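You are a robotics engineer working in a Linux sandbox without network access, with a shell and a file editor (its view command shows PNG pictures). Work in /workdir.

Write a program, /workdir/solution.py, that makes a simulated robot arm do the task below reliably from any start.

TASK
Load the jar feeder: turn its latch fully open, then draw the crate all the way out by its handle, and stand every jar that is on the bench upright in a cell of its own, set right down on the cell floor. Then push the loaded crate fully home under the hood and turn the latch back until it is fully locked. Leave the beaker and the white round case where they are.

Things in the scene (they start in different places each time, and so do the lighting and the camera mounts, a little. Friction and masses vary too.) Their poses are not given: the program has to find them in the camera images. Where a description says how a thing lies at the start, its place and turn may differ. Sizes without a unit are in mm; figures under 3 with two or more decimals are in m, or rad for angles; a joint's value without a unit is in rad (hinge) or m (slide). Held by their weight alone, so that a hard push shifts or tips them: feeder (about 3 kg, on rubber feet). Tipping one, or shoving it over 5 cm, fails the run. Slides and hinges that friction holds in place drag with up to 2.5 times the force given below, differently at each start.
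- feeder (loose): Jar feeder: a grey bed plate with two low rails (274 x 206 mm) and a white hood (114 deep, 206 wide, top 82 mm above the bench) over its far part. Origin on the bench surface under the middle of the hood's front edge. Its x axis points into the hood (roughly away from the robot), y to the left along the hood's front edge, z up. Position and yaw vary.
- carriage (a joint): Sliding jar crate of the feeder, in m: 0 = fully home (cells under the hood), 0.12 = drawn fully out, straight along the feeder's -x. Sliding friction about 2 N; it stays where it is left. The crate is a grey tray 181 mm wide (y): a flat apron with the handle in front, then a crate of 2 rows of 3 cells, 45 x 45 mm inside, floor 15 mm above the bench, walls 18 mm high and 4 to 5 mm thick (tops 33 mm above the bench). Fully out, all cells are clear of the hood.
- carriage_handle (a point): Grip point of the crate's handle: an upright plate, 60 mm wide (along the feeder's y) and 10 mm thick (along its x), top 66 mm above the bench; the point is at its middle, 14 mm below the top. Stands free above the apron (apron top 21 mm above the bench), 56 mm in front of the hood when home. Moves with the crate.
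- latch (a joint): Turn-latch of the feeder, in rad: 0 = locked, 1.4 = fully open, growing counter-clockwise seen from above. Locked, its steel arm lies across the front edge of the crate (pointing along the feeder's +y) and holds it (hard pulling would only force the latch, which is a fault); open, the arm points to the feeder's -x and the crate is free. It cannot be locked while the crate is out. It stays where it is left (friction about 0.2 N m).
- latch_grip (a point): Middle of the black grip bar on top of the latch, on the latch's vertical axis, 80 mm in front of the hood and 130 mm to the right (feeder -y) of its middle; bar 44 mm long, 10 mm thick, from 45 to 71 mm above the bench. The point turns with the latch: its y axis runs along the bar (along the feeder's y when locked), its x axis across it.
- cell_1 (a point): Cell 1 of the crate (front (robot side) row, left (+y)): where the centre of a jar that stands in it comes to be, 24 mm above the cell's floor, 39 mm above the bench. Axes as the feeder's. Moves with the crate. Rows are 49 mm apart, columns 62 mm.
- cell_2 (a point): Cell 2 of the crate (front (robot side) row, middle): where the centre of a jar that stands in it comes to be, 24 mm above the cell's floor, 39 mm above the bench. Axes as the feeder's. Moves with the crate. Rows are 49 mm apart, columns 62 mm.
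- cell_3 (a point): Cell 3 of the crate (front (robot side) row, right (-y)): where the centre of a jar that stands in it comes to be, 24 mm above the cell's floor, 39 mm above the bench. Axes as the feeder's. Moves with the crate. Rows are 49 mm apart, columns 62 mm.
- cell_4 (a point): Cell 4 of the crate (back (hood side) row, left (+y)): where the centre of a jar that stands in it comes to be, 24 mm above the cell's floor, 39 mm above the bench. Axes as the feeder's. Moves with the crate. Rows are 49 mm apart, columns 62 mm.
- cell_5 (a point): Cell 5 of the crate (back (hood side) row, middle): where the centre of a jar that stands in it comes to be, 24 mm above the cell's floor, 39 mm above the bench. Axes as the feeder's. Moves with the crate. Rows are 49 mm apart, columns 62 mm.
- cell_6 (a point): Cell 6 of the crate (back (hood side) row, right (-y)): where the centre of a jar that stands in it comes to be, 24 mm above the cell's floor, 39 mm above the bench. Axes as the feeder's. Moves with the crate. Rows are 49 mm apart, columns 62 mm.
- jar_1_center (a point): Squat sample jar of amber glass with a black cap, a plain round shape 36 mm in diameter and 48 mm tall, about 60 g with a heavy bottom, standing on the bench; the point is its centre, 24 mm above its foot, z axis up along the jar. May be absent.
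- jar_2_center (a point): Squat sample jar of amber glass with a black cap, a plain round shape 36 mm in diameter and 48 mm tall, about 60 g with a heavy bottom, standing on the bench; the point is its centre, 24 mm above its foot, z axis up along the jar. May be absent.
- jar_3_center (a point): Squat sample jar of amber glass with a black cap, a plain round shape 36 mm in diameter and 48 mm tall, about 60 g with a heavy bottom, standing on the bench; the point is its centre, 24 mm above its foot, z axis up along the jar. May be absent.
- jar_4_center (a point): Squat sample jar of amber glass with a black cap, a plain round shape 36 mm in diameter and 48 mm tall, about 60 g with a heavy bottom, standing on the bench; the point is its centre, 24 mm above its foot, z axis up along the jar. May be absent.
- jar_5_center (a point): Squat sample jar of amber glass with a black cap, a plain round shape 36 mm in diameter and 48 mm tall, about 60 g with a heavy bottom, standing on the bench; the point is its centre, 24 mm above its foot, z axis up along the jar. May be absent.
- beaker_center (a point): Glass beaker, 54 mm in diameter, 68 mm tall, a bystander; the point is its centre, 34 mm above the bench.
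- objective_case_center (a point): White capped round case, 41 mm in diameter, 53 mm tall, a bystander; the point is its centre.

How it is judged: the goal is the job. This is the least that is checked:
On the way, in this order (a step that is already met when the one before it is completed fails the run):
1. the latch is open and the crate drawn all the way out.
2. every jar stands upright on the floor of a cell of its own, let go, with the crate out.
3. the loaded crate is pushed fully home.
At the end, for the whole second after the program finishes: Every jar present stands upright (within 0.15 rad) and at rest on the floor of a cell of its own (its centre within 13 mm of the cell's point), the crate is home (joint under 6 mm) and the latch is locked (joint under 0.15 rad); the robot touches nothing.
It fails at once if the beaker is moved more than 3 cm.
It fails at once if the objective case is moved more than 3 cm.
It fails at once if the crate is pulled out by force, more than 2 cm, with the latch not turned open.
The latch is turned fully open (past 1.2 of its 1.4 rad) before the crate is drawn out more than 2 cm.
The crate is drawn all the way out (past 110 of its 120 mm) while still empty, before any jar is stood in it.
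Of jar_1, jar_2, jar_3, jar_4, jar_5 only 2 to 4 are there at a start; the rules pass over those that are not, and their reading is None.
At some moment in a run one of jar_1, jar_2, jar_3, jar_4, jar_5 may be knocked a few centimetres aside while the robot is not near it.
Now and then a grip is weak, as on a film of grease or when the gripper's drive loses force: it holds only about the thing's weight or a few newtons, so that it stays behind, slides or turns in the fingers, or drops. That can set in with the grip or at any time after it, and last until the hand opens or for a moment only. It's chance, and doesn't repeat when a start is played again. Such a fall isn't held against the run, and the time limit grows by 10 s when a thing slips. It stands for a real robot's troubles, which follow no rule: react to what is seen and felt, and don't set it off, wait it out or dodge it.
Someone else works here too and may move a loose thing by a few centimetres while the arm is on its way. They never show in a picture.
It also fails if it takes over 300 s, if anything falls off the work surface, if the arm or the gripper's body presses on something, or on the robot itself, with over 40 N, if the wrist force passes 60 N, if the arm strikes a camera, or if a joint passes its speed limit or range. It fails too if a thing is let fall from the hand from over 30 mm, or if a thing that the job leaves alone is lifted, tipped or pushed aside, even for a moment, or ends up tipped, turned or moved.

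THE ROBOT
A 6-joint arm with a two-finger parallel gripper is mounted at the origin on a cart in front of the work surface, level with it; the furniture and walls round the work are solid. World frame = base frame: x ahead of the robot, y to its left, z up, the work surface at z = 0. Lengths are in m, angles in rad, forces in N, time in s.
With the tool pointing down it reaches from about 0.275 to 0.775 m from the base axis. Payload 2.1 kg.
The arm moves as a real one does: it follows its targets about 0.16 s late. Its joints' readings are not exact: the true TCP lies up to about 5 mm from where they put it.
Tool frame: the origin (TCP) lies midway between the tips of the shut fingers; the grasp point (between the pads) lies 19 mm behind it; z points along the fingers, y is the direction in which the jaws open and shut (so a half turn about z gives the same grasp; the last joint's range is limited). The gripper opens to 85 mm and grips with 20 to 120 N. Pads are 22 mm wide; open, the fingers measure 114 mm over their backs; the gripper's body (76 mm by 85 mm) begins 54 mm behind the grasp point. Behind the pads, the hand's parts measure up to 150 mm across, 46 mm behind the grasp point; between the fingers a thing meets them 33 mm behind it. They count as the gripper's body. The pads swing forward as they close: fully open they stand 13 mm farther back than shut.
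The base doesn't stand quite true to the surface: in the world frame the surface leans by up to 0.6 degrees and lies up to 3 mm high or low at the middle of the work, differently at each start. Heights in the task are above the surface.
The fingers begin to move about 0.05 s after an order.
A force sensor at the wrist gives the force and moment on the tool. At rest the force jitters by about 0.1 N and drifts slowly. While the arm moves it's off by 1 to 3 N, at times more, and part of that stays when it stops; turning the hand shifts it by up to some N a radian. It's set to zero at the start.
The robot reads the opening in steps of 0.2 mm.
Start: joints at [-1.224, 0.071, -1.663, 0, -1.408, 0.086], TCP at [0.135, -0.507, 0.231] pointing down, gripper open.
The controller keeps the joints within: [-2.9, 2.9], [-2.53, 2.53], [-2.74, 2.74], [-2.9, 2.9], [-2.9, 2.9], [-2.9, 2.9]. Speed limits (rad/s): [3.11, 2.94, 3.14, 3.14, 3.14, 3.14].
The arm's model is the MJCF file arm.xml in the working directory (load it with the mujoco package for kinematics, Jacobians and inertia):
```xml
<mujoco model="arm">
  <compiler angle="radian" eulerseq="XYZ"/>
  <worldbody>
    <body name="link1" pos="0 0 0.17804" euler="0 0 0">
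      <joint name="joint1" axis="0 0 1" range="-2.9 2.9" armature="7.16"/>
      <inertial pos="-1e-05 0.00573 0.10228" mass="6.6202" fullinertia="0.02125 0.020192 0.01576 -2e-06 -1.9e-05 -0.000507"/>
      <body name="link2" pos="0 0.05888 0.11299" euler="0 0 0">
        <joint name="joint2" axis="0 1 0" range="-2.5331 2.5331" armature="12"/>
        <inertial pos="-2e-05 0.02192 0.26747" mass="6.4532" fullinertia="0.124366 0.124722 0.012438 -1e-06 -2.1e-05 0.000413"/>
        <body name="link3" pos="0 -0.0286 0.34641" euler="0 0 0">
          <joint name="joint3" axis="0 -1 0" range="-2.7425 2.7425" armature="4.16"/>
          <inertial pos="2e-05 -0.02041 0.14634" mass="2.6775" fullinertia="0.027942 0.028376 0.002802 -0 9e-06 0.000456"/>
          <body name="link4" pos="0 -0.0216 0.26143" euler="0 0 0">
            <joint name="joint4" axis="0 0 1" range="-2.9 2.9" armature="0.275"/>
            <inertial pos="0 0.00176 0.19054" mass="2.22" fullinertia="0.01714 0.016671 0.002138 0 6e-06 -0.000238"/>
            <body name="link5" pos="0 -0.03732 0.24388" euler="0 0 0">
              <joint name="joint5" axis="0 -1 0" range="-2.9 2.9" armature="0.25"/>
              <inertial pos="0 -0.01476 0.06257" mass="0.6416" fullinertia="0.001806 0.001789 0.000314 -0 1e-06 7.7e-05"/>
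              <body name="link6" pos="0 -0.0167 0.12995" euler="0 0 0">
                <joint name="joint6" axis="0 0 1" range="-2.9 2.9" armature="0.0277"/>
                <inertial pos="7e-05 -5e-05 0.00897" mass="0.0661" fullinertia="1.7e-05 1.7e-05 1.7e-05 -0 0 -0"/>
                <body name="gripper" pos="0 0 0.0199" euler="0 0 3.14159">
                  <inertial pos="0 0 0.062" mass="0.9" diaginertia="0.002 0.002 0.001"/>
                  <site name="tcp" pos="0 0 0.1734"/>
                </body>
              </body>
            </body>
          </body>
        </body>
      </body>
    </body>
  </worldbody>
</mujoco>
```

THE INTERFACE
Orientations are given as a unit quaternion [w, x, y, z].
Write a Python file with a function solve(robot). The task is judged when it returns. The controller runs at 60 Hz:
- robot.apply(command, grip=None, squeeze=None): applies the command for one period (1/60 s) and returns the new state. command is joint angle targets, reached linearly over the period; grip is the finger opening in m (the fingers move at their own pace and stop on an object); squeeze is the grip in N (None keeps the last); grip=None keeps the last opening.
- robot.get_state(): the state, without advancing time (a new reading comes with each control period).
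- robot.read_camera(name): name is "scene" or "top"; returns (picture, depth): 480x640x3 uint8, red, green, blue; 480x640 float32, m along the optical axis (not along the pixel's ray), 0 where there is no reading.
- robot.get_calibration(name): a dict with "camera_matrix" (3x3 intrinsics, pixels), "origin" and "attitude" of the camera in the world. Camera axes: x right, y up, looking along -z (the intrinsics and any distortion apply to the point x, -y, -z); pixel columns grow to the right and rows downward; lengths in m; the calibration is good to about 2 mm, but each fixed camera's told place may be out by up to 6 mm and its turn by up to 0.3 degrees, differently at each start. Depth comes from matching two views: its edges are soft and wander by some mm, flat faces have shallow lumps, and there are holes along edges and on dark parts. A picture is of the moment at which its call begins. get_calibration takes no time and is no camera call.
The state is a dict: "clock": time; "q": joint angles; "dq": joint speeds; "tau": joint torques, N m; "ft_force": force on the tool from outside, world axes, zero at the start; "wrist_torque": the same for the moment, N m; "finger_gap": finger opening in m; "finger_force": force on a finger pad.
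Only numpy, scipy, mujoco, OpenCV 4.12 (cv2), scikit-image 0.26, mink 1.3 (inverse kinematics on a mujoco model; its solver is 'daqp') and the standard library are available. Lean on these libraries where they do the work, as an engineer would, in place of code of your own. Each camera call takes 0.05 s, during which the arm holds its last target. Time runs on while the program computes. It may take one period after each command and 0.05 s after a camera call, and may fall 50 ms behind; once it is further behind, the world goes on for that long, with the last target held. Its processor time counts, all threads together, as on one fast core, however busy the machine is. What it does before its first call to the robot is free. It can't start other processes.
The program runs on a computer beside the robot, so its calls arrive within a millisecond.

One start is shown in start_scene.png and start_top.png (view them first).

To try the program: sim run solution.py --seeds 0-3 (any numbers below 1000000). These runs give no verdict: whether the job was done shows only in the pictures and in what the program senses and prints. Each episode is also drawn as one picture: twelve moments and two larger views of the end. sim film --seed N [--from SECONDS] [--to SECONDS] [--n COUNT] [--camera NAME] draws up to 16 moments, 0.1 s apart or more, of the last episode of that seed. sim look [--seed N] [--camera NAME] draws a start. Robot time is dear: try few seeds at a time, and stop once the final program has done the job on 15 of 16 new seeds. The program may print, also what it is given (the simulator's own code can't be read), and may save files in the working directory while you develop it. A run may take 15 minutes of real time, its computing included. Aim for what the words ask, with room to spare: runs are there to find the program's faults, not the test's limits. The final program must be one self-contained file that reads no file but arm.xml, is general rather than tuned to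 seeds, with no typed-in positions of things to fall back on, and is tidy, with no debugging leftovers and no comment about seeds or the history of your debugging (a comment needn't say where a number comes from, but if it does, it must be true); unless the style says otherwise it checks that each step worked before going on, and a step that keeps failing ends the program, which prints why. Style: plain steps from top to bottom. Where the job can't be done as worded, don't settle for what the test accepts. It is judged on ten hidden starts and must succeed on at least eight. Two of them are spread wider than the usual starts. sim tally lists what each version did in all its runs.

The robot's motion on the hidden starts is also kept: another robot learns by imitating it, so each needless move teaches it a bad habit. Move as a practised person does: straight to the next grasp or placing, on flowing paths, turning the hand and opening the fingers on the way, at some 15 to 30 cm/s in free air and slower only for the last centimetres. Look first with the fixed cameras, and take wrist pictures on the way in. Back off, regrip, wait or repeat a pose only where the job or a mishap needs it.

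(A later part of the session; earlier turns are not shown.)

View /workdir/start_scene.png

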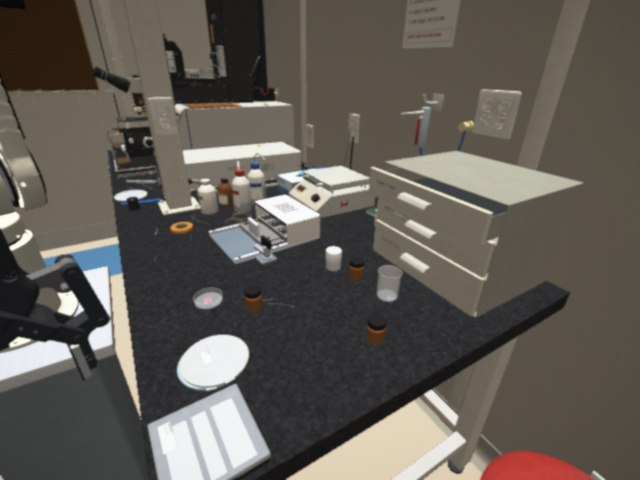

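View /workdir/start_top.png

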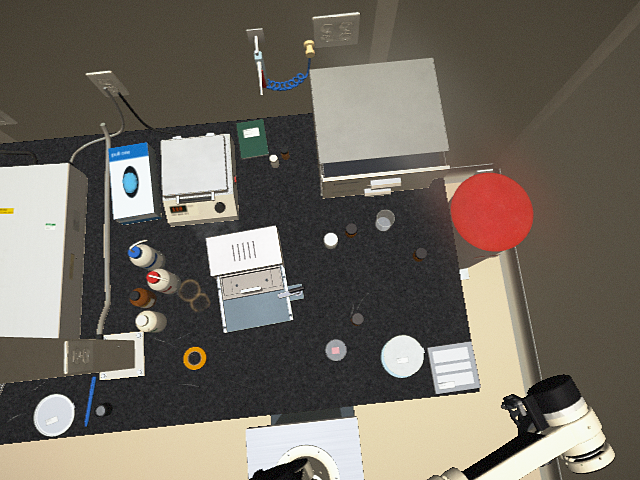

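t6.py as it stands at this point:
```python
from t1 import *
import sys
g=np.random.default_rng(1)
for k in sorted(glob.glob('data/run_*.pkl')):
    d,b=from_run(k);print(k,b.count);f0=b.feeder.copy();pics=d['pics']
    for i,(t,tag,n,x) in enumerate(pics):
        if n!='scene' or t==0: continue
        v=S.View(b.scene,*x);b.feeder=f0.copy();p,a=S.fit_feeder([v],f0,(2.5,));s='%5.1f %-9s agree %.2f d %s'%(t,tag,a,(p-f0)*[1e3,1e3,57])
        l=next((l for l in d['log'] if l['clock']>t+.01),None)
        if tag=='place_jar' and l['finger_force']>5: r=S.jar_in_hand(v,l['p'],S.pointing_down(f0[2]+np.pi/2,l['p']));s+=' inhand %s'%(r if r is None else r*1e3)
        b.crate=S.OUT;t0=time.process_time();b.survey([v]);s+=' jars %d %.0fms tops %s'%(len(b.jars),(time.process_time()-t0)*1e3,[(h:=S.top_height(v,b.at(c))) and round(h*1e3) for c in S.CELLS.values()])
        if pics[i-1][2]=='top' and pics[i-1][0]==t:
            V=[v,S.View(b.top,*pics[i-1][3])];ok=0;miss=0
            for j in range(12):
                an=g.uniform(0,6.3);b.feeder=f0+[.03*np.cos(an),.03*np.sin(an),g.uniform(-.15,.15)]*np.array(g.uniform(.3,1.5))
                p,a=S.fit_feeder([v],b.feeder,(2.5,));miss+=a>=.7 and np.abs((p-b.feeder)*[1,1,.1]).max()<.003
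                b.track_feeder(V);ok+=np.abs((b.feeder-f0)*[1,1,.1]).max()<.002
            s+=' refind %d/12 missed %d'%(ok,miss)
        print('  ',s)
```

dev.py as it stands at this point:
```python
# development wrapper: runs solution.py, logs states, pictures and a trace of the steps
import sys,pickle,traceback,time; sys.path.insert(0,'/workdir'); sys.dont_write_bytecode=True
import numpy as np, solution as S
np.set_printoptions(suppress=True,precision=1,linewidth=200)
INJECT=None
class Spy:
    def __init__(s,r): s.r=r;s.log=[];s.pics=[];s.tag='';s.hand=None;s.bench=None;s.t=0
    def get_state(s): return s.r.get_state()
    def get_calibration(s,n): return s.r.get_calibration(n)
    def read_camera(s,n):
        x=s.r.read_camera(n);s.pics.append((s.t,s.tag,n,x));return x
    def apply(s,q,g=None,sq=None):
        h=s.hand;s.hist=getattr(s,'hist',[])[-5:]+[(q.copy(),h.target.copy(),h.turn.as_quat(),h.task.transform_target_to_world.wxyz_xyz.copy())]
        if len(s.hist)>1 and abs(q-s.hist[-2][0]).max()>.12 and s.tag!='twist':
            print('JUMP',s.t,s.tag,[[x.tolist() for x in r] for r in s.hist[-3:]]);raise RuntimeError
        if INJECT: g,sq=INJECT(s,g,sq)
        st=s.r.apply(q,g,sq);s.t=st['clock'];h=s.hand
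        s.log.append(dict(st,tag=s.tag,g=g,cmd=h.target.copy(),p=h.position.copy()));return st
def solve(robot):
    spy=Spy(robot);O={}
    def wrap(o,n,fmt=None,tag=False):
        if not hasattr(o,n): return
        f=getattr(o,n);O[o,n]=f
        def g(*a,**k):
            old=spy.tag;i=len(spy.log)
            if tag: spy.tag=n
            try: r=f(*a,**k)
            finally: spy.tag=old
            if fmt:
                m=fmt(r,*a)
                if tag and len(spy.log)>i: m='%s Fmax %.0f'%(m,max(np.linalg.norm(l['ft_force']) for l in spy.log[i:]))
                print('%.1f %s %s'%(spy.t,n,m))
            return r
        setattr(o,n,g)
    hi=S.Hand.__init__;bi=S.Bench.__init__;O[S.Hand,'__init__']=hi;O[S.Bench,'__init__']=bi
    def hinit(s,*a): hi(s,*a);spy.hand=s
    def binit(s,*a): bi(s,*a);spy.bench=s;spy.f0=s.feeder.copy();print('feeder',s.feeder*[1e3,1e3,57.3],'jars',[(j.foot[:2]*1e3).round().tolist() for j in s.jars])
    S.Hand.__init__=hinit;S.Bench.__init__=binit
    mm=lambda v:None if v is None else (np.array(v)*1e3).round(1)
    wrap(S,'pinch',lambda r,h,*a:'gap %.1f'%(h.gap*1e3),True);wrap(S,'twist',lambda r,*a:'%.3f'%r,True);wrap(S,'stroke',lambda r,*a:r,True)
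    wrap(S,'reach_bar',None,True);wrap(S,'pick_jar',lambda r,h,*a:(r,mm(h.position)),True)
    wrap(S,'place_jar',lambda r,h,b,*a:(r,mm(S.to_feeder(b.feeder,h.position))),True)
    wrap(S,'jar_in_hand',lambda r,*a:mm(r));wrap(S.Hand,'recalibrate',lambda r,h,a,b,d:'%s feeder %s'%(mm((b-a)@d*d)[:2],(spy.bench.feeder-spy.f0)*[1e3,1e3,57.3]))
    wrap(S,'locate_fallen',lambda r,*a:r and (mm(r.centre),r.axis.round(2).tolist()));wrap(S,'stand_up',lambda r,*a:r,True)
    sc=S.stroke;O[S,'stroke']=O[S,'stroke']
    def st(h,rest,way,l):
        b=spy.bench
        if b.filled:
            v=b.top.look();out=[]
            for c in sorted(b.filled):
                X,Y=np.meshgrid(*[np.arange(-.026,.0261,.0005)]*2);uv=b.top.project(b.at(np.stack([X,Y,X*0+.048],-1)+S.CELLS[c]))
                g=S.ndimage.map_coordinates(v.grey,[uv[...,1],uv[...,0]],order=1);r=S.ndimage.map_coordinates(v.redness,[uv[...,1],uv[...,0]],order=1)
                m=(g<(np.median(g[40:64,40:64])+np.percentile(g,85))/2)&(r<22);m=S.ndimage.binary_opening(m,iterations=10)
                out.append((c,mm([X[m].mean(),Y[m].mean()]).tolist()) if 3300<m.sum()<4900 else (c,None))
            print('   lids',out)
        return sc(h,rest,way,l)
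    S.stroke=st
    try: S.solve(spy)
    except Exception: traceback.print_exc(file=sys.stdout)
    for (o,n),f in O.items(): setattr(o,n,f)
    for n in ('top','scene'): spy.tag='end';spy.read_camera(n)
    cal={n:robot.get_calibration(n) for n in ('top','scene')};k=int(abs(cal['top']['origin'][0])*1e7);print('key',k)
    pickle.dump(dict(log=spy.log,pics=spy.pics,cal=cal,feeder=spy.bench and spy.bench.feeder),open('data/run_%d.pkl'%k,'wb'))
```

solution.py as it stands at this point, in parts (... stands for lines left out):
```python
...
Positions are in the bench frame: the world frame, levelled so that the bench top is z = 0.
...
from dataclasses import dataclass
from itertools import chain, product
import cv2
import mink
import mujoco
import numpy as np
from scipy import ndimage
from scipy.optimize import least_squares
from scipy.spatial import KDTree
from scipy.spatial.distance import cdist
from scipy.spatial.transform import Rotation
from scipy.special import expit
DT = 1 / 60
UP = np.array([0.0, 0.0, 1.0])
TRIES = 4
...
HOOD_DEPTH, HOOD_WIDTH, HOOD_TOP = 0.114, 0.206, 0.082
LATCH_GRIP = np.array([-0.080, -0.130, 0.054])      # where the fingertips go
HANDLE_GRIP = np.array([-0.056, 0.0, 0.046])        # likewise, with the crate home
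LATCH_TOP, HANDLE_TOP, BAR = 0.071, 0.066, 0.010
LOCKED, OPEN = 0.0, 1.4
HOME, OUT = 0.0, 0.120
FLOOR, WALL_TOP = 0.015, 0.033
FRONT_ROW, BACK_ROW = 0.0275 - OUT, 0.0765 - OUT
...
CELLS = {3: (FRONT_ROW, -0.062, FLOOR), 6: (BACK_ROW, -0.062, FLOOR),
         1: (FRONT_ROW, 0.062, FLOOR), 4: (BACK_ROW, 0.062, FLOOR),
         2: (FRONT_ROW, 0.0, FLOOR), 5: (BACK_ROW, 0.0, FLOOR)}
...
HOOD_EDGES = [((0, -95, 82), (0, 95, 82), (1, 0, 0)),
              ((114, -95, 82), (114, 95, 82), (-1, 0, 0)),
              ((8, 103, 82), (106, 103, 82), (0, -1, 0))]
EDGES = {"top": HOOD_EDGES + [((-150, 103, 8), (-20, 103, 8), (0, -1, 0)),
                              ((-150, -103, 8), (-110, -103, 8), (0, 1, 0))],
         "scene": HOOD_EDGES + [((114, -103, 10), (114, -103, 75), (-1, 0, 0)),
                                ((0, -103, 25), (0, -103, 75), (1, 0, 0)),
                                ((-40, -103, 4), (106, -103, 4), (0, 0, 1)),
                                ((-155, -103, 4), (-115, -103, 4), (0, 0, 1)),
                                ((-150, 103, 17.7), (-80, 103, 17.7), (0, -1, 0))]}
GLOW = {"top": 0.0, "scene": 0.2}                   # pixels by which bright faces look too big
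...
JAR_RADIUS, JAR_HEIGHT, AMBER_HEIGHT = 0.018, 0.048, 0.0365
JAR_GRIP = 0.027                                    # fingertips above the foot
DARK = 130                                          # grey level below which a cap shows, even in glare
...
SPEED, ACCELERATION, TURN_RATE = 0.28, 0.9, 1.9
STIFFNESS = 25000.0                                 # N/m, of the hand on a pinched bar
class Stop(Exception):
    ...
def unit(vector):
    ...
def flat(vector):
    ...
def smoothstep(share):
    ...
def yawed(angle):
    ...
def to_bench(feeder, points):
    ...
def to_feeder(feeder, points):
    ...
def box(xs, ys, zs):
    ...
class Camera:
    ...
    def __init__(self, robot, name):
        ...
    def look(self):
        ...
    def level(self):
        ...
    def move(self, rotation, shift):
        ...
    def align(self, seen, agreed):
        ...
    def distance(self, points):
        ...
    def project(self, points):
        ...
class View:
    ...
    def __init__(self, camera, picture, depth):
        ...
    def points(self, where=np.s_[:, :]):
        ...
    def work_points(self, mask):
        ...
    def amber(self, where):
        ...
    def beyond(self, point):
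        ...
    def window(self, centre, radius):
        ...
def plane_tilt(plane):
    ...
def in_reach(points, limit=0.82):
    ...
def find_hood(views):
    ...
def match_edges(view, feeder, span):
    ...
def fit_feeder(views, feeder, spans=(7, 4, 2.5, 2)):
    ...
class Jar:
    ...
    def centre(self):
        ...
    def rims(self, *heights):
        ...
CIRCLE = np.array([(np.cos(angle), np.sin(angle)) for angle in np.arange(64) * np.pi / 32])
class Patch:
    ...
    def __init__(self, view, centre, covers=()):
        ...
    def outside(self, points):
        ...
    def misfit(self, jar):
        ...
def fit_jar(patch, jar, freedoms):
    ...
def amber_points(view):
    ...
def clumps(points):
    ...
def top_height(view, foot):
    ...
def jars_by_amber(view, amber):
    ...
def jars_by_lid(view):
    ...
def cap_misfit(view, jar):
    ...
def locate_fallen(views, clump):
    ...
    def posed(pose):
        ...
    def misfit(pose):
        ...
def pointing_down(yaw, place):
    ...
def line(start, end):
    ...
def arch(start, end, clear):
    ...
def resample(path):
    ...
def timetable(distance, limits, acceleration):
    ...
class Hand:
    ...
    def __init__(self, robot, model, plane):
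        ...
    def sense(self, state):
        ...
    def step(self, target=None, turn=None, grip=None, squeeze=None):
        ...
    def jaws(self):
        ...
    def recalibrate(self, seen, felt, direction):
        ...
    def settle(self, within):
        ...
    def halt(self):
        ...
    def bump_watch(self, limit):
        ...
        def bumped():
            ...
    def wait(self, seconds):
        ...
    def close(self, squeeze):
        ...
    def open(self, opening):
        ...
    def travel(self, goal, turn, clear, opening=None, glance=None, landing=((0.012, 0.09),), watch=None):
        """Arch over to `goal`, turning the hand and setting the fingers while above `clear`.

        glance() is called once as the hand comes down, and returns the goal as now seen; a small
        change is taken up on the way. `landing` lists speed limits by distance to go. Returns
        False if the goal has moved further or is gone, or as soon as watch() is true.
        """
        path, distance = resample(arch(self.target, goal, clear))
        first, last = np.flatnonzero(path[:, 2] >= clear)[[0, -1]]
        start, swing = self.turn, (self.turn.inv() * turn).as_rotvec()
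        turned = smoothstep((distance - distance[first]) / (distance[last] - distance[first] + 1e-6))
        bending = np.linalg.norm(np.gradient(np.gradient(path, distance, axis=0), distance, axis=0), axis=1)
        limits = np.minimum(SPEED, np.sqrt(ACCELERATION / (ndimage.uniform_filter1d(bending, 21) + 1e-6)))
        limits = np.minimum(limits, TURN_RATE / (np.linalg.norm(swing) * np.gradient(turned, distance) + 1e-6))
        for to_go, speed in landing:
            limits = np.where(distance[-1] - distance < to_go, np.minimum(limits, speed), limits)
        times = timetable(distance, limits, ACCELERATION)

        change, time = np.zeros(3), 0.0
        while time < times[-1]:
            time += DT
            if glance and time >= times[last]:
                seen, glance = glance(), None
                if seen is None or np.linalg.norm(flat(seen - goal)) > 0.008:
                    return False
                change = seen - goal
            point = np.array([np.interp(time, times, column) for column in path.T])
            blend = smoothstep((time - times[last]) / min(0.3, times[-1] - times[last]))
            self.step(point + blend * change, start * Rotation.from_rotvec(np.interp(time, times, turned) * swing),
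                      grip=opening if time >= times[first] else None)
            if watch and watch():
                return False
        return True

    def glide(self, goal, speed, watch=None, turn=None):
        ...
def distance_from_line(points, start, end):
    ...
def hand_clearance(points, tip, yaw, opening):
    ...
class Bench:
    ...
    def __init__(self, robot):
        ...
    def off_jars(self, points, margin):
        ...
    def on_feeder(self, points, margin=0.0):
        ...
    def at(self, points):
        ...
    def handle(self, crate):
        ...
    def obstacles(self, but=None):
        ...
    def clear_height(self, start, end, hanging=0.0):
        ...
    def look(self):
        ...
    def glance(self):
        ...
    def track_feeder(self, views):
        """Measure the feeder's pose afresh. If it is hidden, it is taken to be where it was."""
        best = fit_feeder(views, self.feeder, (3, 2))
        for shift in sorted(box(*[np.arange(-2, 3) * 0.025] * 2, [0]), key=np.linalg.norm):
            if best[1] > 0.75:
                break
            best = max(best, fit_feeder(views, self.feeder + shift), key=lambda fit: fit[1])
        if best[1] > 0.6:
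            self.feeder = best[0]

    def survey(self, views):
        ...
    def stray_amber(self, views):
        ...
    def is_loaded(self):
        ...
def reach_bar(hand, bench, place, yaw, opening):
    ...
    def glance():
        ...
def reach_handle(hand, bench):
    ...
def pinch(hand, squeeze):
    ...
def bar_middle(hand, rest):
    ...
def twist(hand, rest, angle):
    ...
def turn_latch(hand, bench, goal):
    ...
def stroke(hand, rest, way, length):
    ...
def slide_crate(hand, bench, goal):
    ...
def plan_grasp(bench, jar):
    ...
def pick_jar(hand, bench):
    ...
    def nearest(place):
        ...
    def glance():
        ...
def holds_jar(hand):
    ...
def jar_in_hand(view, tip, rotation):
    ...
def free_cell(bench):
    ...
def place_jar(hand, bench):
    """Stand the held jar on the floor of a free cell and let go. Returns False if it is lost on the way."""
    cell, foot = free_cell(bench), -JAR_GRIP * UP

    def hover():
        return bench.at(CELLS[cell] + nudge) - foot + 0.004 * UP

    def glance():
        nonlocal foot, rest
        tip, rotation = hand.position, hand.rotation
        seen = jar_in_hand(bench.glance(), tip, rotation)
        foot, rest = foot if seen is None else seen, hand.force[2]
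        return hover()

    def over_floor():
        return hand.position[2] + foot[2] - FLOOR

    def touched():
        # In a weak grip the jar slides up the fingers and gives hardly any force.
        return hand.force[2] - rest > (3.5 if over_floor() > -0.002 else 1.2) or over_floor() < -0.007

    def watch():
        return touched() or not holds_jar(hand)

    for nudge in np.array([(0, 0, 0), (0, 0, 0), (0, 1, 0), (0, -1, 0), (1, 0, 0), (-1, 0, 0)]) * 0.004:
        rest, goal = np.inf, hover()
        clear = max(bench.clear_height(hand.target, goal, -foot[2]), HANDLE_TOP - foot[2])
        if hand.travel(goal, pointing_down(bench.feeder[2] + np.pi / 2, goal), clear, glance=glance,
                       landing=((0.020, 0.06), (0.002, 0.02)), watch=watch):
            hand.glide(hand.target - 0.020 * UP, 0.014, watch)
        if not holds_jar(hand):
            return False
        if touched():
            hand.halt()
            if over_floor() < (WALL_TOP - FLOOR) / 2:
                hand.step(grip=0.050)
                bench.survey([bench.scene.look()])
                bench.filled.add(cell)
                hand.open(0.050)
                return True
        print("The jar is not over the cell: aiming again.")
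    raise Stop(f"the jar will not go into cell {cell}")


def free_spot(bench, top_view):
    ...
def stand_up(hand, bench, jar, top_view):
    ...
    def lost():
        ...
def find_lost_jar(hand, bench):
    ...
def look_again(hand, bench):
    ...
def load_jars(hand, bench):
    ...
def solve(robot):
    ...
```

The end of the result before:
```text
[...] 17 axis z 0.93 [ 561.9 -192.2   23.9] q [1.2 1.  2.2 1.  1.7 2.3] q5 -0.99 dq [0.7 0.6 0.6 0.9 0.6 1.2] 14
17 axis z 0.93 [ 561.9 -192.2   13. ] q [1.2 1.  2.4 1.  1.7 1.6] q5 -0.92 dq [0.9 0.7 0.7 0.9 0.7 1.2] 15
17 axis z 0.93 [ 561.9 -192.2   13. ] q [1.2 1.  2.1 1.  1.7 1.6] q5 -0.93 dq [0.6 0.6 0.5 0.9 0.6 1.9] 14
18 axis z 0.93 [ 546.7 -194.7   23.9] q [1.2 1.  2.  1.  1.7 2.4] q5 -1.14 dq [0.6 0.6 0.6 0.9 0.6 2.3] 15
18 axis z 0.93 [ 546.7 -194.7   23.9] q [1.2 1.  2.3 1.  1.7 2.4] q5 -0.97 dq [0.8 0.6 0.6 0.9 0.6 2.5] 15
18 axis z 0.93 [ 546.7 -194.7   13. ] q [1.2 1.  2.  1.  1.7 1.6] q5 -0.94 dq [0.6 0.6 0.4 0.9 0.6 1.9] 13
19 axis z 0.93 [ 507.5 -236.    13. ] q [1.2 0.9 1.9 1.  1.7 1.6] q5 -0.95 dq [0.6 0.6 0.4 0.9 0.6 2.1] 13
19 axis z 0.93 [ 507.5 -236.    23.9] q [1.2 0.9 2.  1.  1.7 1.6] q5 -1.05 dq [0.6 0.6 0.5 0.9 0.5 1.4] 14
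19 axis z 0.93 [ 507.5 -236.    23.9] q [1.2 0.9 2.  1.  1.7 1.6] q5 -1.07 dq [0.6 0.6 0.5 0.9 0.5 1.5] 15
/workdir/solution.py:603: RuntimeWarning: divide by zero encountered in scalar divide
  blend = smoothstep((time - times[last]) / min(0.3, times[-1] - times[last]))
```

```bash
cd /workdir; export OMP_NUM_THREADS=1 OPENBLAS_NUM_THREADS=1; python - <<'E'
exec(open('ed.py').read())
rep("min(0.3, times[-1] - times[last]))","np.clip(times[-1] - times[last], DT, 0.3))")
save()
s=open('t6.py').read()
s=s.replace("b.track_feeder(V);","st=b.feeder;b.track_feeder(V);np.abs((b.feeder-f0)*[1,1,.1]).max()>.002 and print('MISS',(st-f0)*[1e3,1e3,57],(b.feeder-f0)*[1e3,1e3,57],S.fit_feeder(V,b.feeder,(2,))[1],S.fit_feeder(V,f0,(2,))[1]);")
open('t6.py','w').write(s)
E
python t6.py | grep MISS
```

```text
MISS [19.2 -4.  -1.1] [ 2.6 -0.2 -0.1] 0.9217687074829932 0.9115646258503401
MISS [10.3 20.1 -0.2] [1.1 2.4 0.2] 0.9455782312925171 0.9319727891156463
MISS [13.2 21.  -0.8] [1.1 2.5 0.3] 0.9230769230769231 0.915057915057915
MISS [-22.2 -24.9  -2.3] [-1.7 -4.1 -0.1] 0.9204545454545454 0.915057915057915
MISS [ 8.1 27.4 -2.4] [0.8 2.1 0.1] 0.9227799227799228 0.915057915057915
MISS [-20.7 -27.7  -4.4] [-1.5 -3.6 -0. ] 0.9388489208633094 0.9321428571428572
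MISS [ -4.8 -23.7   0.8] [-1.2 -2.1  0.1] 0.9550561797752809 0.9477611940298507
MISS [12.1 19.8  2.9] [1.1 2.7 0.3] 0.9440298507462687 0.9477611940298507
MISS [ -7.7 -35.6   9.6] [-1.9 -3.1  0.2] 0.9550561797752809 0.9477611940298507
MISS [-5.2 37.5  2.7] [0.7 3.1 0.6] 0.9206896551724137 0.9201388888888888
MISS [ 14.6 -11.4  -0.9] [ 2.9 -0.7 -0.4] 0.9131944444444444 0.9201388888888888
MISS [20.   2.6 -3.9] [ 2.2 -0.1 -1.3] 0.9134948096885813 0.9201388888888888
MISS [ 9.6 35.7  1.3] [0.9 3.3 0.1] 0.9206896551724137 0.9201388888888888
MISS [18.2 21.6 -1.2] [ 0.8  3.1 -0. ] 0.9143835616438356 0.9078498293515358
MISS [ -5.3 -37.   -0.3] [-1.3 -4.4  0.2] 0.9520295202952029 0.9458483754512635
MISS [ 14.  -41.9   9.9] [ 0.  -3.6 -0. ] 0.9703389830508474 0.9788135593220338
MISS [-9.4 20.2  3. ] [-0.3  2.9  0.2] 0.9303135888501742 0.9303135888501742
MISS [ 8.4 33.9 -1.5] [-0.4  2.  -0.5] 0.9737991266375546 0.9912280701754386
MISS [22.2 23.9  3.2] [1.5 2.5 1.3] 0.9757085020242915 0.9715447154471545
MISS [  1.2 -23.9   5.8] [-0.2 -2.4  0.1] 0.9824561403508771 0.9780701754385965
MISS [-12.1 -27.9  -5. ] [-0.1 -2.2 -0.8] 0.9683098591549296 0.9716312056737588
MISS [ 12.8 -24.3   1.8] [-0.2 -3.9  0.3] 0.9297520661157025 0.9294605809128631
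MISS [-17.5  18.5  -5.4] [-2.2  1.9 -1.5] 0.947136563876652 0.9294605809128631
MISS [-21.8   3.6   1. ] [-2.5 -0.2  0.1] 0.9744680851063829 0.978448275862069
MISS [ 4.7 29.  -6.5] [-1.   2.2 -0.5] 0.9787234042553191 0.978448275862069
```

```bash
cd /workdir; export OMP_NUM_THREADS=1 OPENBLAS_NUM_THREADS=1; python - <<'E'
exec(open('ed.py').read())
rep("            self.feeder = best[0]\n","            self.feeder = fit_feeder(views, best[0], (3, 2))[0]\n")
save()
s=open('dev.py').read()
s=s.replace("r=S.ndimage.map_coordinates(v.redness,","r=S.ndimage.map_coordinates(v.picture[...,0].astype(float)-v.picture[...,2],")
s=s.replace("INJECT=None","INJECT=None;SETUP=None").replace("    try: S.solve(spy)","    if SETUP: SETUP(spy,O)\n    try: S.solve(spy)")
open('dev.py','w').write(s)
E
python t6.py | grep -c MISS
cat > mishap.py <<'E'
# staged mishaps: pry the fingers on latch and handle; lay the first jar down on its side
import sys; sys.path.insert(0,'/workdir')
import dev,numpy as np,solution as S
from scipy.spatial.transform import Rotation as R
MODE='bench'
def solve(robot):
    st=dict(n={},done=set(),laid=False)
    g=np.random.default_rng(int(abs(robot.get_calibration('top')['origin'][0])*1e7))
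    def inject(spy,grip,sq):
        t=spy.tag
        if t in('twist','stroke') and t not in st['done'] and MODE=='bench':
            st['n'][t]=st['n'].get(t,0)+1
            if st['n'][t]>30: st['on']=t;return .02,sq
        elif st.get('on'): st['done'].add(st.pop('on'))
        return grip,sq
    def setup(spy,O):
        pj=S.place_jar
        def place(h,b):
            if st['laid'] or (MODE!='bench' and not b.filled): return pj(h,b)
            st['laid']=True;p=h.target.copy()
            if MODE=='bench':
                spot,left=S.free_spot(b,b.top.first);yaw=np.arctan2(left[1],left[0])+np.pi/2+g.uniform(-.7,.7);z=.040
                t=S.pointing_down(yaw,spot);h.travel(spot+.11*S.UP,t,.1);ax=t.apply([0,1,0]);ax=ax*np.sign(ax[0])
                t2=R.from_rotvec(ax*1.05)*t;h.glide(spot+z*S.UP,.1,None,t2);h.wait(.3);h.open(.08);h.wait(.6);h.glide(h.target+.08*S.UP,.1);h.glide(h.target+.02*S.UP,.1,None,t)
            else:
                spot=b.at([g.uniform(-.14,-.06),g.uniform(-.01,.05),0]);t=S.pointing_down(b.feeder[2]+g.uniform(-.5,.5),spot);h.travel(spot+.13*S.UP,t,.12);ax=t.apply([0,1,0]);ax=ax*np.sign(ax[0])
                t2=R.from_rotvec(-ax*.6)*t;h.glide(spot+.078*S.UP,.1,None,t2);h.wait(.3);h.open(.06);h.wait(.6);h.glide(h.target+.06*S.UP,.1);h.glide(h.target+.01*S.UP,.1,None,t)
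            return False
        S.place_jar=place
    dev.INJECT=inject;dev.SETUP=setup;dev.solve(robot)
E
sed "s/^MODE='bench'/MODE='crate'/" mishap.py > mishap2.py
sim run mishap.py --seeds 3,15 | grep -v recalibrate;  sim run mishap2.py --seeds 1,11 | grep -v recalibrate
```

```text
0
seed 3: stopped at 41.22 s: the program stopped with an error, or used up its computing time (41.22 s, 0.2 s of it while the program computed)
  peaks (forces smoothed over 0.04 s; joint_speed as a share of its limit): {'wrist_N': 15.78, 'joint_speed': 0.67}; upsets: ['jar_1 was moved 25 mm at 1.1 s', 'jar_5 knocked at 36.8 s']
  printed:
    Traceback (most recent call last):
      File "/workdir/mishap.py", line 30, in solve
        dev.INJECT=inject;dev.SETUP=setup;dev.solve(robot)
                                          ~~~~~~~~~^^^^^^^
      File "/workdir/dev.py", line 64, in solve
        pickle.dump(dict(log=spy.log,pics=spy.pics,cal=cal,feeder=spy.bench and spy.bench.feeder),open('data/run_%d.pkl'%k,'wb'))
        ~~~~~~~~~~~^^^^^^^^^^^^^^^^^^^^^^^^^^^^^^^^^^^^^^^^^^^^^^^^^^^^^^^^^^^^^^^^^^^^^^^^^^^^^^^^^^^^^^^^^^^^^^^^^^^^^^^^^^^^^^
    OSError: [Errno 27] File too large
    feeder [615.3  60.    4.3] jars [[403.0, -443.0], [463.0, -366.0]]
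    4.1 pinch gap 8.9 Fmax 8
    4.7 twist 0.351 Fmax 8
    The latch slipped or stuck: gripping it again.
    6.8 twist 1.086 Fmax 7
    9.3 pinch gap 9.2 Fmax 16
    9.9 stroke False Fmax 8
    The crate slipped or stuck: gripping it again.
    12.0 stroke True Fmax 18
    15.1 pick_jar (True, array([ 404. , -443. ,   28.1])) Fmax 13
    The jar is not in the hand: looking for it.
    24.6 pick_jar (True, array([ 450.8, -344.5,   27.5])) Fmax 11
    24.7 place_jar (True, array([-194.7, -391. ,   27.5])) Fmax 8
    25.9 pick_jar (True, array([ 450.2, -342.4,   27. ])) Fmax 9
    26.1 place_jar (True, array([-195.1, -388.9,   27. ])) Fmax 1
    27.3 pick_jar (True, array([ 450.3, -340.4,   27. ])) Fmax 8
    27.4 place_jar (True, array([-194.8, -386.9,   27. ])) Fmax 0
    28.7 pick_jar (True, array([ 450.4, -338.5,   27.1])) Fmax 9
    28.8 place_jar (True, array([-194.6, -385. ,   27. ])) Fmax 1
    30.0 pick_jar (True, array([ 450.6, -336.6,   27. ])) Fmax 9
    30.2 place_jar (True, array([-194.2, -383.1,   27. ])) Fmax 1
    31.4 pick_jar (True, array([ 450.7, -334.6,   27. ])) Fmax 9
    31.6 place_jar (True, array([-193.9, -381.2,   27. ])) Fmax 1
    32.8 pick_jar (True, array([ 450.8, -332.7,   27. ])) Fmax 9
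    32.9 place_jar (True, array([-193.7, -379.3,   27. ])) Fmax 1
    34.1 pick_jar (True, array([ 450.9, -330.8,   27.1])) Fmax 9
    34.3 place_jar (True, array([-193.5, -377.5,   27.1])) Fmax 1
    35.5 pick_jar (True, array([ 451.1, -329. ,   27. ])) Fmax 9
    35.6 place_jar (True, array([-193.2, -375.6,   27. ])) Fmax 1
    36.9 pick_jar (True, array([ 451.2, -327.2,   27. ])) Fmax 9
    37.0 place_jar (True, array([-192.9, -373.9,   27. ])) Fmax 1
    38.2 pick_jar (True, array([ 451.3, -325.4,   27.1])) Fmax 9
    38.4 place_jar (True, array([-192.7, -372. ,   27. ])) Fmax 1
    39.6 pick_jar (True, array([ 451.4, -323.6,   27. ])) Fmax 9
    39.8 place_jar (True, array([-192.4, -370.3,   27. ])) Fmax 1
    41.0 pick_jar (True, array([ 451.5, -321.9,   27.1])) Fmax 9
    41.1 place_jar (True, array([-192.2, -368.6,   27.1])) Fmax 1
    Stopped: the jars keep getting away.
    key 3588676
seed 15: stopped at 64.06 s: the program stopped with an error, or used up its computing time (64.06 s, 0.24 s of it while the program computed)
  peaks (forces smoothed over 0.04 s; joint_speed as a share of its limit): {'wrist_N': 14.67, 'joint_speed': 0.67}; upsets: ['jar_4 knocked at 38.1 s']
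  printed:
    Traceback (most recent call last):
      File "/workdir/mishap.py", line 30, in solve
        dev.INJECT=inject;dev.SETUP=setup;dev.solve(robot)
                                          ~~~~~~~~~^^^^^^^
      File "/workdir/dev.py", line 64, in solve
        pickle.dump(dict(log=spy.log,pics=spy.pics,cal=cal,feeder=spy.bench and spy.bench.feeder),open('data/run_%d.pkl'%k,'wb'))
        ~~~~~~~~~~~^^^^^^^^^^^^^^^^^^^^^^^^^^^^^^^^^^^^^^^^^^^^^^^^^^^^^^^^^^^^^^^^^^^^^^^^^^^^^^^^^^^^^^^^^^^^^^^^^^^^^^^^^^^^^^
    OSError: [Errno 27] File too large
    feeder [607.1  61.9 -25.5] jars [[450.0, -282.0], [556.0, -232.0]]
    4.2 pinch gap 8.7 Fmax 10
    4.8 twist 0.351 Fmax 9
    The latch slipped or stuck: gripping it again.
    6.9 twist 1.086 Fmax 9
    9.5 pinch gap 9.2 Fmax 18
    10.1 stroke False Fmax 7
    The crate slipped or stuck: gripping it again.
    12.0 stroke True Fmax 14
    14.9 pick_jar (True, array([ 450.5, -281.8,   28.1])) Fmax 15
    The jar is not in the hand: looking for it.
    23.8 pick_jar (True, array([ 556.8, -231.9,   28.3])) Fmax 14
    23.9 place_jar (True, array([  80.9, -286.9,   28.1])) Fmax 12
    30.3 pick_jar (True, array([ 556.8, -231.7,   28.1])) Fmax 13
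    30.4 place_jar (True, array([  81.1, -286.7,   28. ])) Fmax 11
    36.8 pick_jar (True, array([ 556.9, -231.7,   28.1])) Fmax 14
    37.0 place_jar (True, array([  81.2, -286.6,   28. ])) Fmax 12
    43.5 pick_jar (True, array([ 620. , -268.1,   28.3])) Fmax 14
    43.6 place_jar (True, array([ 153.8, -292.3,   28.2])) Fmax 11
    50.3 pick_jar (True, array([ 619.7, -269. ,   28.3])) Fmax 14
    50.4 place_jar (True, array([ 153.9, -293.2,   28.1])) Fmax 11
    57.0 pick_jar (True, array([ 619.3, -269.8,   28.3])) Fmax 14
    57.2 place_jar (True, array([ 153.9, -294.1,   28.1])) Fmax 11
    63.8 pick_jar (True, array([ 619.1, -270.6,   28.3])) Fmax 14
    64.0 place_jar (True, array([ 154.1, -295. ,   28.1])) Fmax 11
    Stopped: the jars keep getting away.
    key 3489040
seed 3 drawn, picture: /workdir/pics/film_33_3.png
seed 15 drawn, picture: /workdir/pics/film_33_15.png
2 run
seed 1: stopped at 30.77 s: the program stopped with an error, or used up its computing time (30.77 s, 0.05 s of it while the program computed)
  peaks (forces smoothed over 0.04 s; joint_speed as a share of its limit): {'wrist_N': 13.29, 'joint_speed': 0.69}
  printed:
    Traceback (most recent call last):
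      File "/workdir/mishap2.py", line 30, in solve
        dev.INJECT=inject;dev.SETUP=setup;dev.solve(robot)
                                          ~~~~~~~~~^^^^^^^
      File "/workdir/dev.py", line 64, in solve
        pickle.dump(dict(log=spy.log,pics=spy.pics,cal=cal,feeder=spy.bench and spy.bench.feeder),open('data/run_%d.pkl'%k,'wb'))
        ~~~~~~~~~~~^^^^^^^^^^^^^^^^^^^^^^^^^^^^^^^^^^^^^^^^^^^^^^^^^^^^^^^^^^^^^^^^^^^^^^^^^^^^^^^^^^^^^^^^^^^^^^^^^^^^^^^^^^^^^^
    OSError: [Errno 27] File too large
    feeder [558.9  90.6   8.4] jars [[540.0, -281.0], [505.0, -200.0]]
    4.1 pinch gap 8.9 Fmax 8
    5.9 twist 1.417 Fmax 5
    8.4 pinch gap 9.2 Fmax 11
    10.0 stroke True Fmax 15
    12.7 pick_jar (True, array([ 541. , -281.2,   28.1])) Fmax 14
    12.9 place_jar (True, array([ -72.2, -365.1,   28. ])) Fmax 12
    14.1 pick_jar (True, array([ 540.3, -279.9,   27.1])) Fmax 9
    14.2 place_jar (True, array([ -72.6, -363.7,   27. ])) Fmax 1
    15.5 pick_jar (True, array([ 540.3, -278.5,   27.1])) Fmax 9
    15.6 place_jar (True, array([ -72.3, -362.3,   27. ])) Fmax 1
    16.8 pick_jar (True, array([ 540.4, -277. ,   27. ])) Fmax 9
    17.0 place_jar (True, array([ -72. , -360.9,   27. ])) Fmax 1
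    18.2 pick_jar (True, array([ 540.4, -275.8,   27. ])) Fmax 9
    18.4 place_jar (True, array([ -71.8, -359.7,   27. ])) Fmax 1
    19.6 pick_jar (True, array([ 540.6, -274.4,   27. ])) Fmax 9
    19.7 place_jar (True, array([ -71.5, -358.3,   27. ])) Fmax 1
    20.9 pick_jar (True, array([ 540.6, -273. ,   27. ])) Fmax 9
    21.1 place_jar (True, array([ -71.2, -356.9,   27. ])) Fmax 1
    22.3 pick_jar (True, array([ 540.6, -271.7,   27. ])) Fmax 9
    22.4 place_jar (True, array([ -71. , -355.7,   27. ])) Fmax 1
    23.7 pick_jar (True, array([ 540.6, -270.4,   27. ])) Fmax 9
    23.8 place_jar (True, array([ -70.8, -354.4,   27. ])) Fmax 1
    25.1 pick_jar (True, array([ 541. , -269. ,   27.3])) Fmax 10
    25.2 place_jar (True, array([ -70.3, -353. ,   27.2])) Fmax 3
    26.5 pick_jar (True, array([ 541. , -267.8,   27.1])) Fmax 9
    26.6 place_jar (True, array([ -70.1, -351.9,   27. ])) Fmax 1
    27.8 pick_jar (True, array([ 541.4, -266.7,   27. ])) Fmax 9
    28.0 place_jar (True, array([ -69.5, -350.8,   27. ])) Fmax 1
    29.2 pick_jar (True, array([ 541.7, -265.6,   27. ])) Fmax 9
    29.3 place_jar (True, array([ -69.1, -349.8,   27. ])) Fmax 1
    30.5 pick_jar (True, array([ 542. , -264.5,   27. ])) Fmax 9
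    30.7 place_jar (True, array([ -68.5, -348.8,   27. ])) Fmax 1
    Stopped: the jars keep getting away.
    key 3821219
seed 11: stopped at 31.85 s: the program stopped with an error, or used up its computing time (31.85 s, 0.05 s of it while the program computed)
  peaks (forces smoothed over 0.04 s; joint_speed as a share of its limit): {'wrist_N': 15.48, 'joint_speed': 0.74}
  printed:
    Traceback (most recent call last):
      File "/workdir/mishap2.py", line 30, in solve
        dev.INJECT=inject;dev.SETUP=setup;dev.solve(robot)
                                          ~~~~~~~~~^^^^^^^
      File "/workdir/dev.py", line 64, in solve
        pickle.dump(dict(log=spy.log,pics=spy.pics,cal=cal,feeder=spy.bench and spy.bench.feeder),open('data/run_%d.pkl'%k,'wb'))
        ~~~~~~~~~~~^^^^^^^^^^^^^^^^^^^^^^^^^^^^^^^^^^^^^^^^^^^^^^^^^^^^^^^^^^^^^^^^^^^^^^^^^^^^^^^^^^^^^^^^^^^^^^^^^^^^^^^^^^^^^^
    OSError: [Errno 27] File too large
    feeder [586.2  18.8  -5.7] jars [[461.0, -250.0], [541.0, -292.0]]
    3.9 pinch gap 8.9 Fmax 12
    5.7 twist 1.413 Fmax 9
    8.2 pinch gap 9.2 Fmax 17
    9.9 stroke True Fmax 17
    12.4 pick_jar (True, array([ 461.7, -249.7,   28.2])) Fmax 14
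    12.6 place_jar (True, array([ -97.8, -279.5,   28. ])) Fmax 13
    13.8 pick_jar (True, array([ 461.1, -247.9,   27.1])) Fmax 10
    13.9 place_jar (True, array([ -98.3, -277.8,   27.1])) Fmax 2
    15.4 pick_jar (True, array([ 542. , -292.4,   28.4])) Fmax 14
    15.6 place_jar (True, array([ -13.7, -314.1,   28.2])) Fmax 12
    16.8 pick_jar (True, array([ 541.5, -290.9,   27.1])) Fmax 10
    16.9 place_jar (True, array([ -14.1, -312.7,   27. ])) Fmax 1
    18.1 pick_jar (True, array([ 541.9, -289.6,   27.1])) Fmax 10
    18.3 place_jar (True, array([ -13.9, -311.4,   27. ])) Fmax 1
    19.5 pick_jar (True, array([ 542.4, -288.3,   27.1])) Fmax 10
    19.6 place_jar (True, array([ -13.5, -310. ,   27. ])) Fmax 1
    21.2 pick_jar (True, array([ 461.9, -246.1,   27.2])) Fmax 10
    21.3 place_jar (True, array([ -97.8, -275.8,   27.1])) Fmax 3
    22.5 pick_jar (True, array([ 462.1, -244.5,   27.1])) Fmax 10
    22.7 place_jar (True, array([ -97.7, -274.3,   27.1])) Fmax 2
    23.9 pick_jar (True, array([ 462.6, -242.9,   27.1])) Fmax 10
    24.0 place_jar (True, array([ -97.3, -272.7,   27.1])) Fmax 2
    25.6 pick_jar (True, array([ 543.5, -287. ,   28.4])) Fmax 14
    25.7 place_jar (True, array([ -12.6, -308.6,   28.2])) Fmax 12
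    26.9 pick_jar (True, array([ 543.2, -285.6,   27.1])) Fmax 10
    27.1 place_jar (True, array([ -13. , -307.3,   27. ])) Fmax 1
    28.6 pick_jar (True, array([ 463.5, -241.2,   27.2])) Fmax 10
    28.7 place_jar (True, array([ -96.7, -270.8,   27.1])) Fmax 4
    30.2 pick_jar (True, array([ 544.3, -284.4,   28.4])) Fmax 15
    30.4 place_jar (True, array([ -12.1, -305.9,   28.3])) Fmax 12
    31.6 pick_jar (True, array([ 543.8, -283. ,   27.1])) Fmax 10
    31.8 place_jar (True, array([ -12.6, -304.7,   27.1])) Fmax 1
    Stopped: the jars keep getting away.
    key 3432409
seed 1 drawn, picture: /workdir/pics/film_35_1.png
seed 11 drawn, picture: /workdir/pics/film_35_11.png
2 run
```

```bash
cd /workdir; python - <<'E'
exec(open('ed.py').read())
rep('''        # In a weak grip the jar slides up the fingers and gives hardly any force.
''','''        if rest is None:
            return False
        # In a weak grip the jar slides up the fingers and gives hardly any force.
''')
rep("rest, goal = np.inf, hover()","rest, goal = None, hover()")
save()
s=open('dev.py').read()
s=s.replace("s.pics.append((s.t,s.tag,n,x))","s.pics.append((s.t,s.tag,n,x)) if s.t==0 or s.tag in('end','find_lost_jar','look_again') or KEEP else 0").replace("INJECT=None;","KEEP=False;INJECT=None;")
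s=s.replace("wrap(S,'reach_bar',None,True);","wrap(S,'reach_bar',None,True);wrap(S,'find_lost_jar',None,True);wrap(S,'look_again',lambda r,h,b:([mm(j.foot[:2]) for j in b.jars],b.filled),True);").replace("pics=spy.pics,","pics=spy.pics[:2]+spy.pics[2:][-16:],")
s=s.replace("wrap(S.Hand,'recalibrate',","KEEP and wrap(S.Hand,'recalibrate',")
open('dev.py','w').write(s)
E
mkdir -p old; mv data/run_{3436461,3639170,3714046,3410840}.pkl old; rm data/run_*
sim run mishap.py --seeds 3;  sim run mishap2.py --seeds 1
```

```text
seed 3: ran (59.48 s, 0.86 s of it while the program computed)
  peaks (forces smoothed over 0.04 s; joint_speed as a share of its limit): {'wrist_N': 17.48, 'joint_speed': 0.67}; upsets: ['jar_1 was moved 25 mm at 1.0 s', 'jar_5 knocked at 58.0 s']
  printed:
    feeder [615.3  60.    4.3] jars [[403.0, -443.0], [463.0, -366.0]]
    4.1 pinch gap 8.9 Fmax 8
    4.7 twist 0.351 Fmax 8
    The latch slipped or stuck: gripping it again.
    6.8 twist 1.086 Fmax 7
    9.3 pinch gap 9.2 Fmax 16
    9.9 stroke False Fmax 8
    The crate slipped or stuck: gripping it again.
    11.9 stroke True Fmax 18
    15.1 pick_jar (True, array([ 404. , -442.9,   28.1])) Fmax 12
    The jar is not in the hand: looking for it.
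    22.7 look_again ([array([ 450.3, -344.7])], set()) Fmax 1
    24.6 pick_jar (True, array([ 450.8, -344.6,   27.5])) Fmax 11
    26.4 jar_in_hand [  0.3   0.  -26.5]
    27.7 place_jar (True, array([-92.5, -62.1,  43. ])) Fmax 21
    30.9 locate_fallen (array([ 576.5, -172.2,   18.7]), [-0.71, -0.7, -0.04])
    A jar has fallen over: standing it up.
    43.5 stand_up None Fmax 12
    43.9 look_again ([array([ 526.6, -245.3])], {3}) Fmax 1
    46.0 pick_jar (True, array([ 526.9, -245.4,   27.5])) Fmax 11
    47.4 jar_in_hand [  1.1   0.1 -24.8]
    48.6 place_jar (True, array([-44.2, -62.1,  42.8])) Fmax 18
    51.2 pinch gap 9.2 Fmax 12
       lids [(3, [-0.2, -1.2]), (6, [-1.7, -1.6])]
    53.0 stroke True Fmax 14
    55.5 pinch gap 8.7 Fmax 12
    57.3 twist -1.409 Fmax 12
    Done: jars in cells [], crate home, latch locked.
    key 3588676
seed 3 drawn, picture: /workdir/pics/film_36_3.png
1 run
seed 1: ran (40.08 s, 0.49 s of it while the program computed)
  peaks (forces smoothed over 0.04 s; joint_speed as a share of its limit): {'wrist_N': 19.97, 'joint_speed': 0.73}
  printed:
    feeder [558.9  90.6   8.4] jars [[540.0, -281.0], [505.0, -200.0]]
    4.1 pinch gap 8.9 Fmax 8
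    5.9 twist 1.417 Fmax 5
    8.4 pinch gap 9.2 Fmax 11
    10.0 stroke True Fmax 15
    12.7 pick_jar (True, array([ 541. , -281.2,   28.1])) Fmax 14
    14.4 jar_in_hand [  0.3   0.  -25.7]
    15.8 place_jar (True, array([-92.4, -62. ,  41.3])) Fmax 24
    17.8 pick_jar (True, array([ 505.3, -200.3,   28. ])) Fmax 14
    The jar is not in the hand: looking for it.
    23.9 look_again ([], {3}) Fmax 1
    27.2 locate_fallen (array([471.8,  74. ,  39.6]), [0.03, 0.01, 1.0])
    28.1 look_again ([], {2, 3}) Fmax 0
    31.8 pinch gap 9.2 Fmax 11
       lids [(2, [1.7, -3.9]), (3, [1.1, -0.4])]
    33.5 stroke True Fmax 16
    36.0 pinch gap 8.9 Fmax 13
    37.9 twist -1.415 Fmax 13
    Done: jars in cells [], crate home, latch locked.
    key 3821219
seed 1 drawn, picture: /workdir/pics/film_37_1.png
1 run
```

```bash
cd /workdir; sim film --seed 3 --from 33 --to 43 --n 12; python - <<'E'
import pickle,cv2,numpy as np
d=pickle.load(open('data/run_3588676.pkl','rb'));P=d['pics'][-2:]
cv2.imwrite('pics/zoom.png',np.hstack([cv2.resize(P[0][3][0][170:330,200:360,::-1],None,fx=5,fy=5,interpolation=cv2.INTER_CUBIC),cv2.resize(P[1][3][0][150:310,220:380,::-1],None,fx=5,fy=5,interpolation=cv2.INTER_CUBIC)]))
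E
```

View /workdir/pics/film_36_3.png

View /workdir/pics/zoom.png

```text
picture: /workdir/pics/part_3_3.png
```

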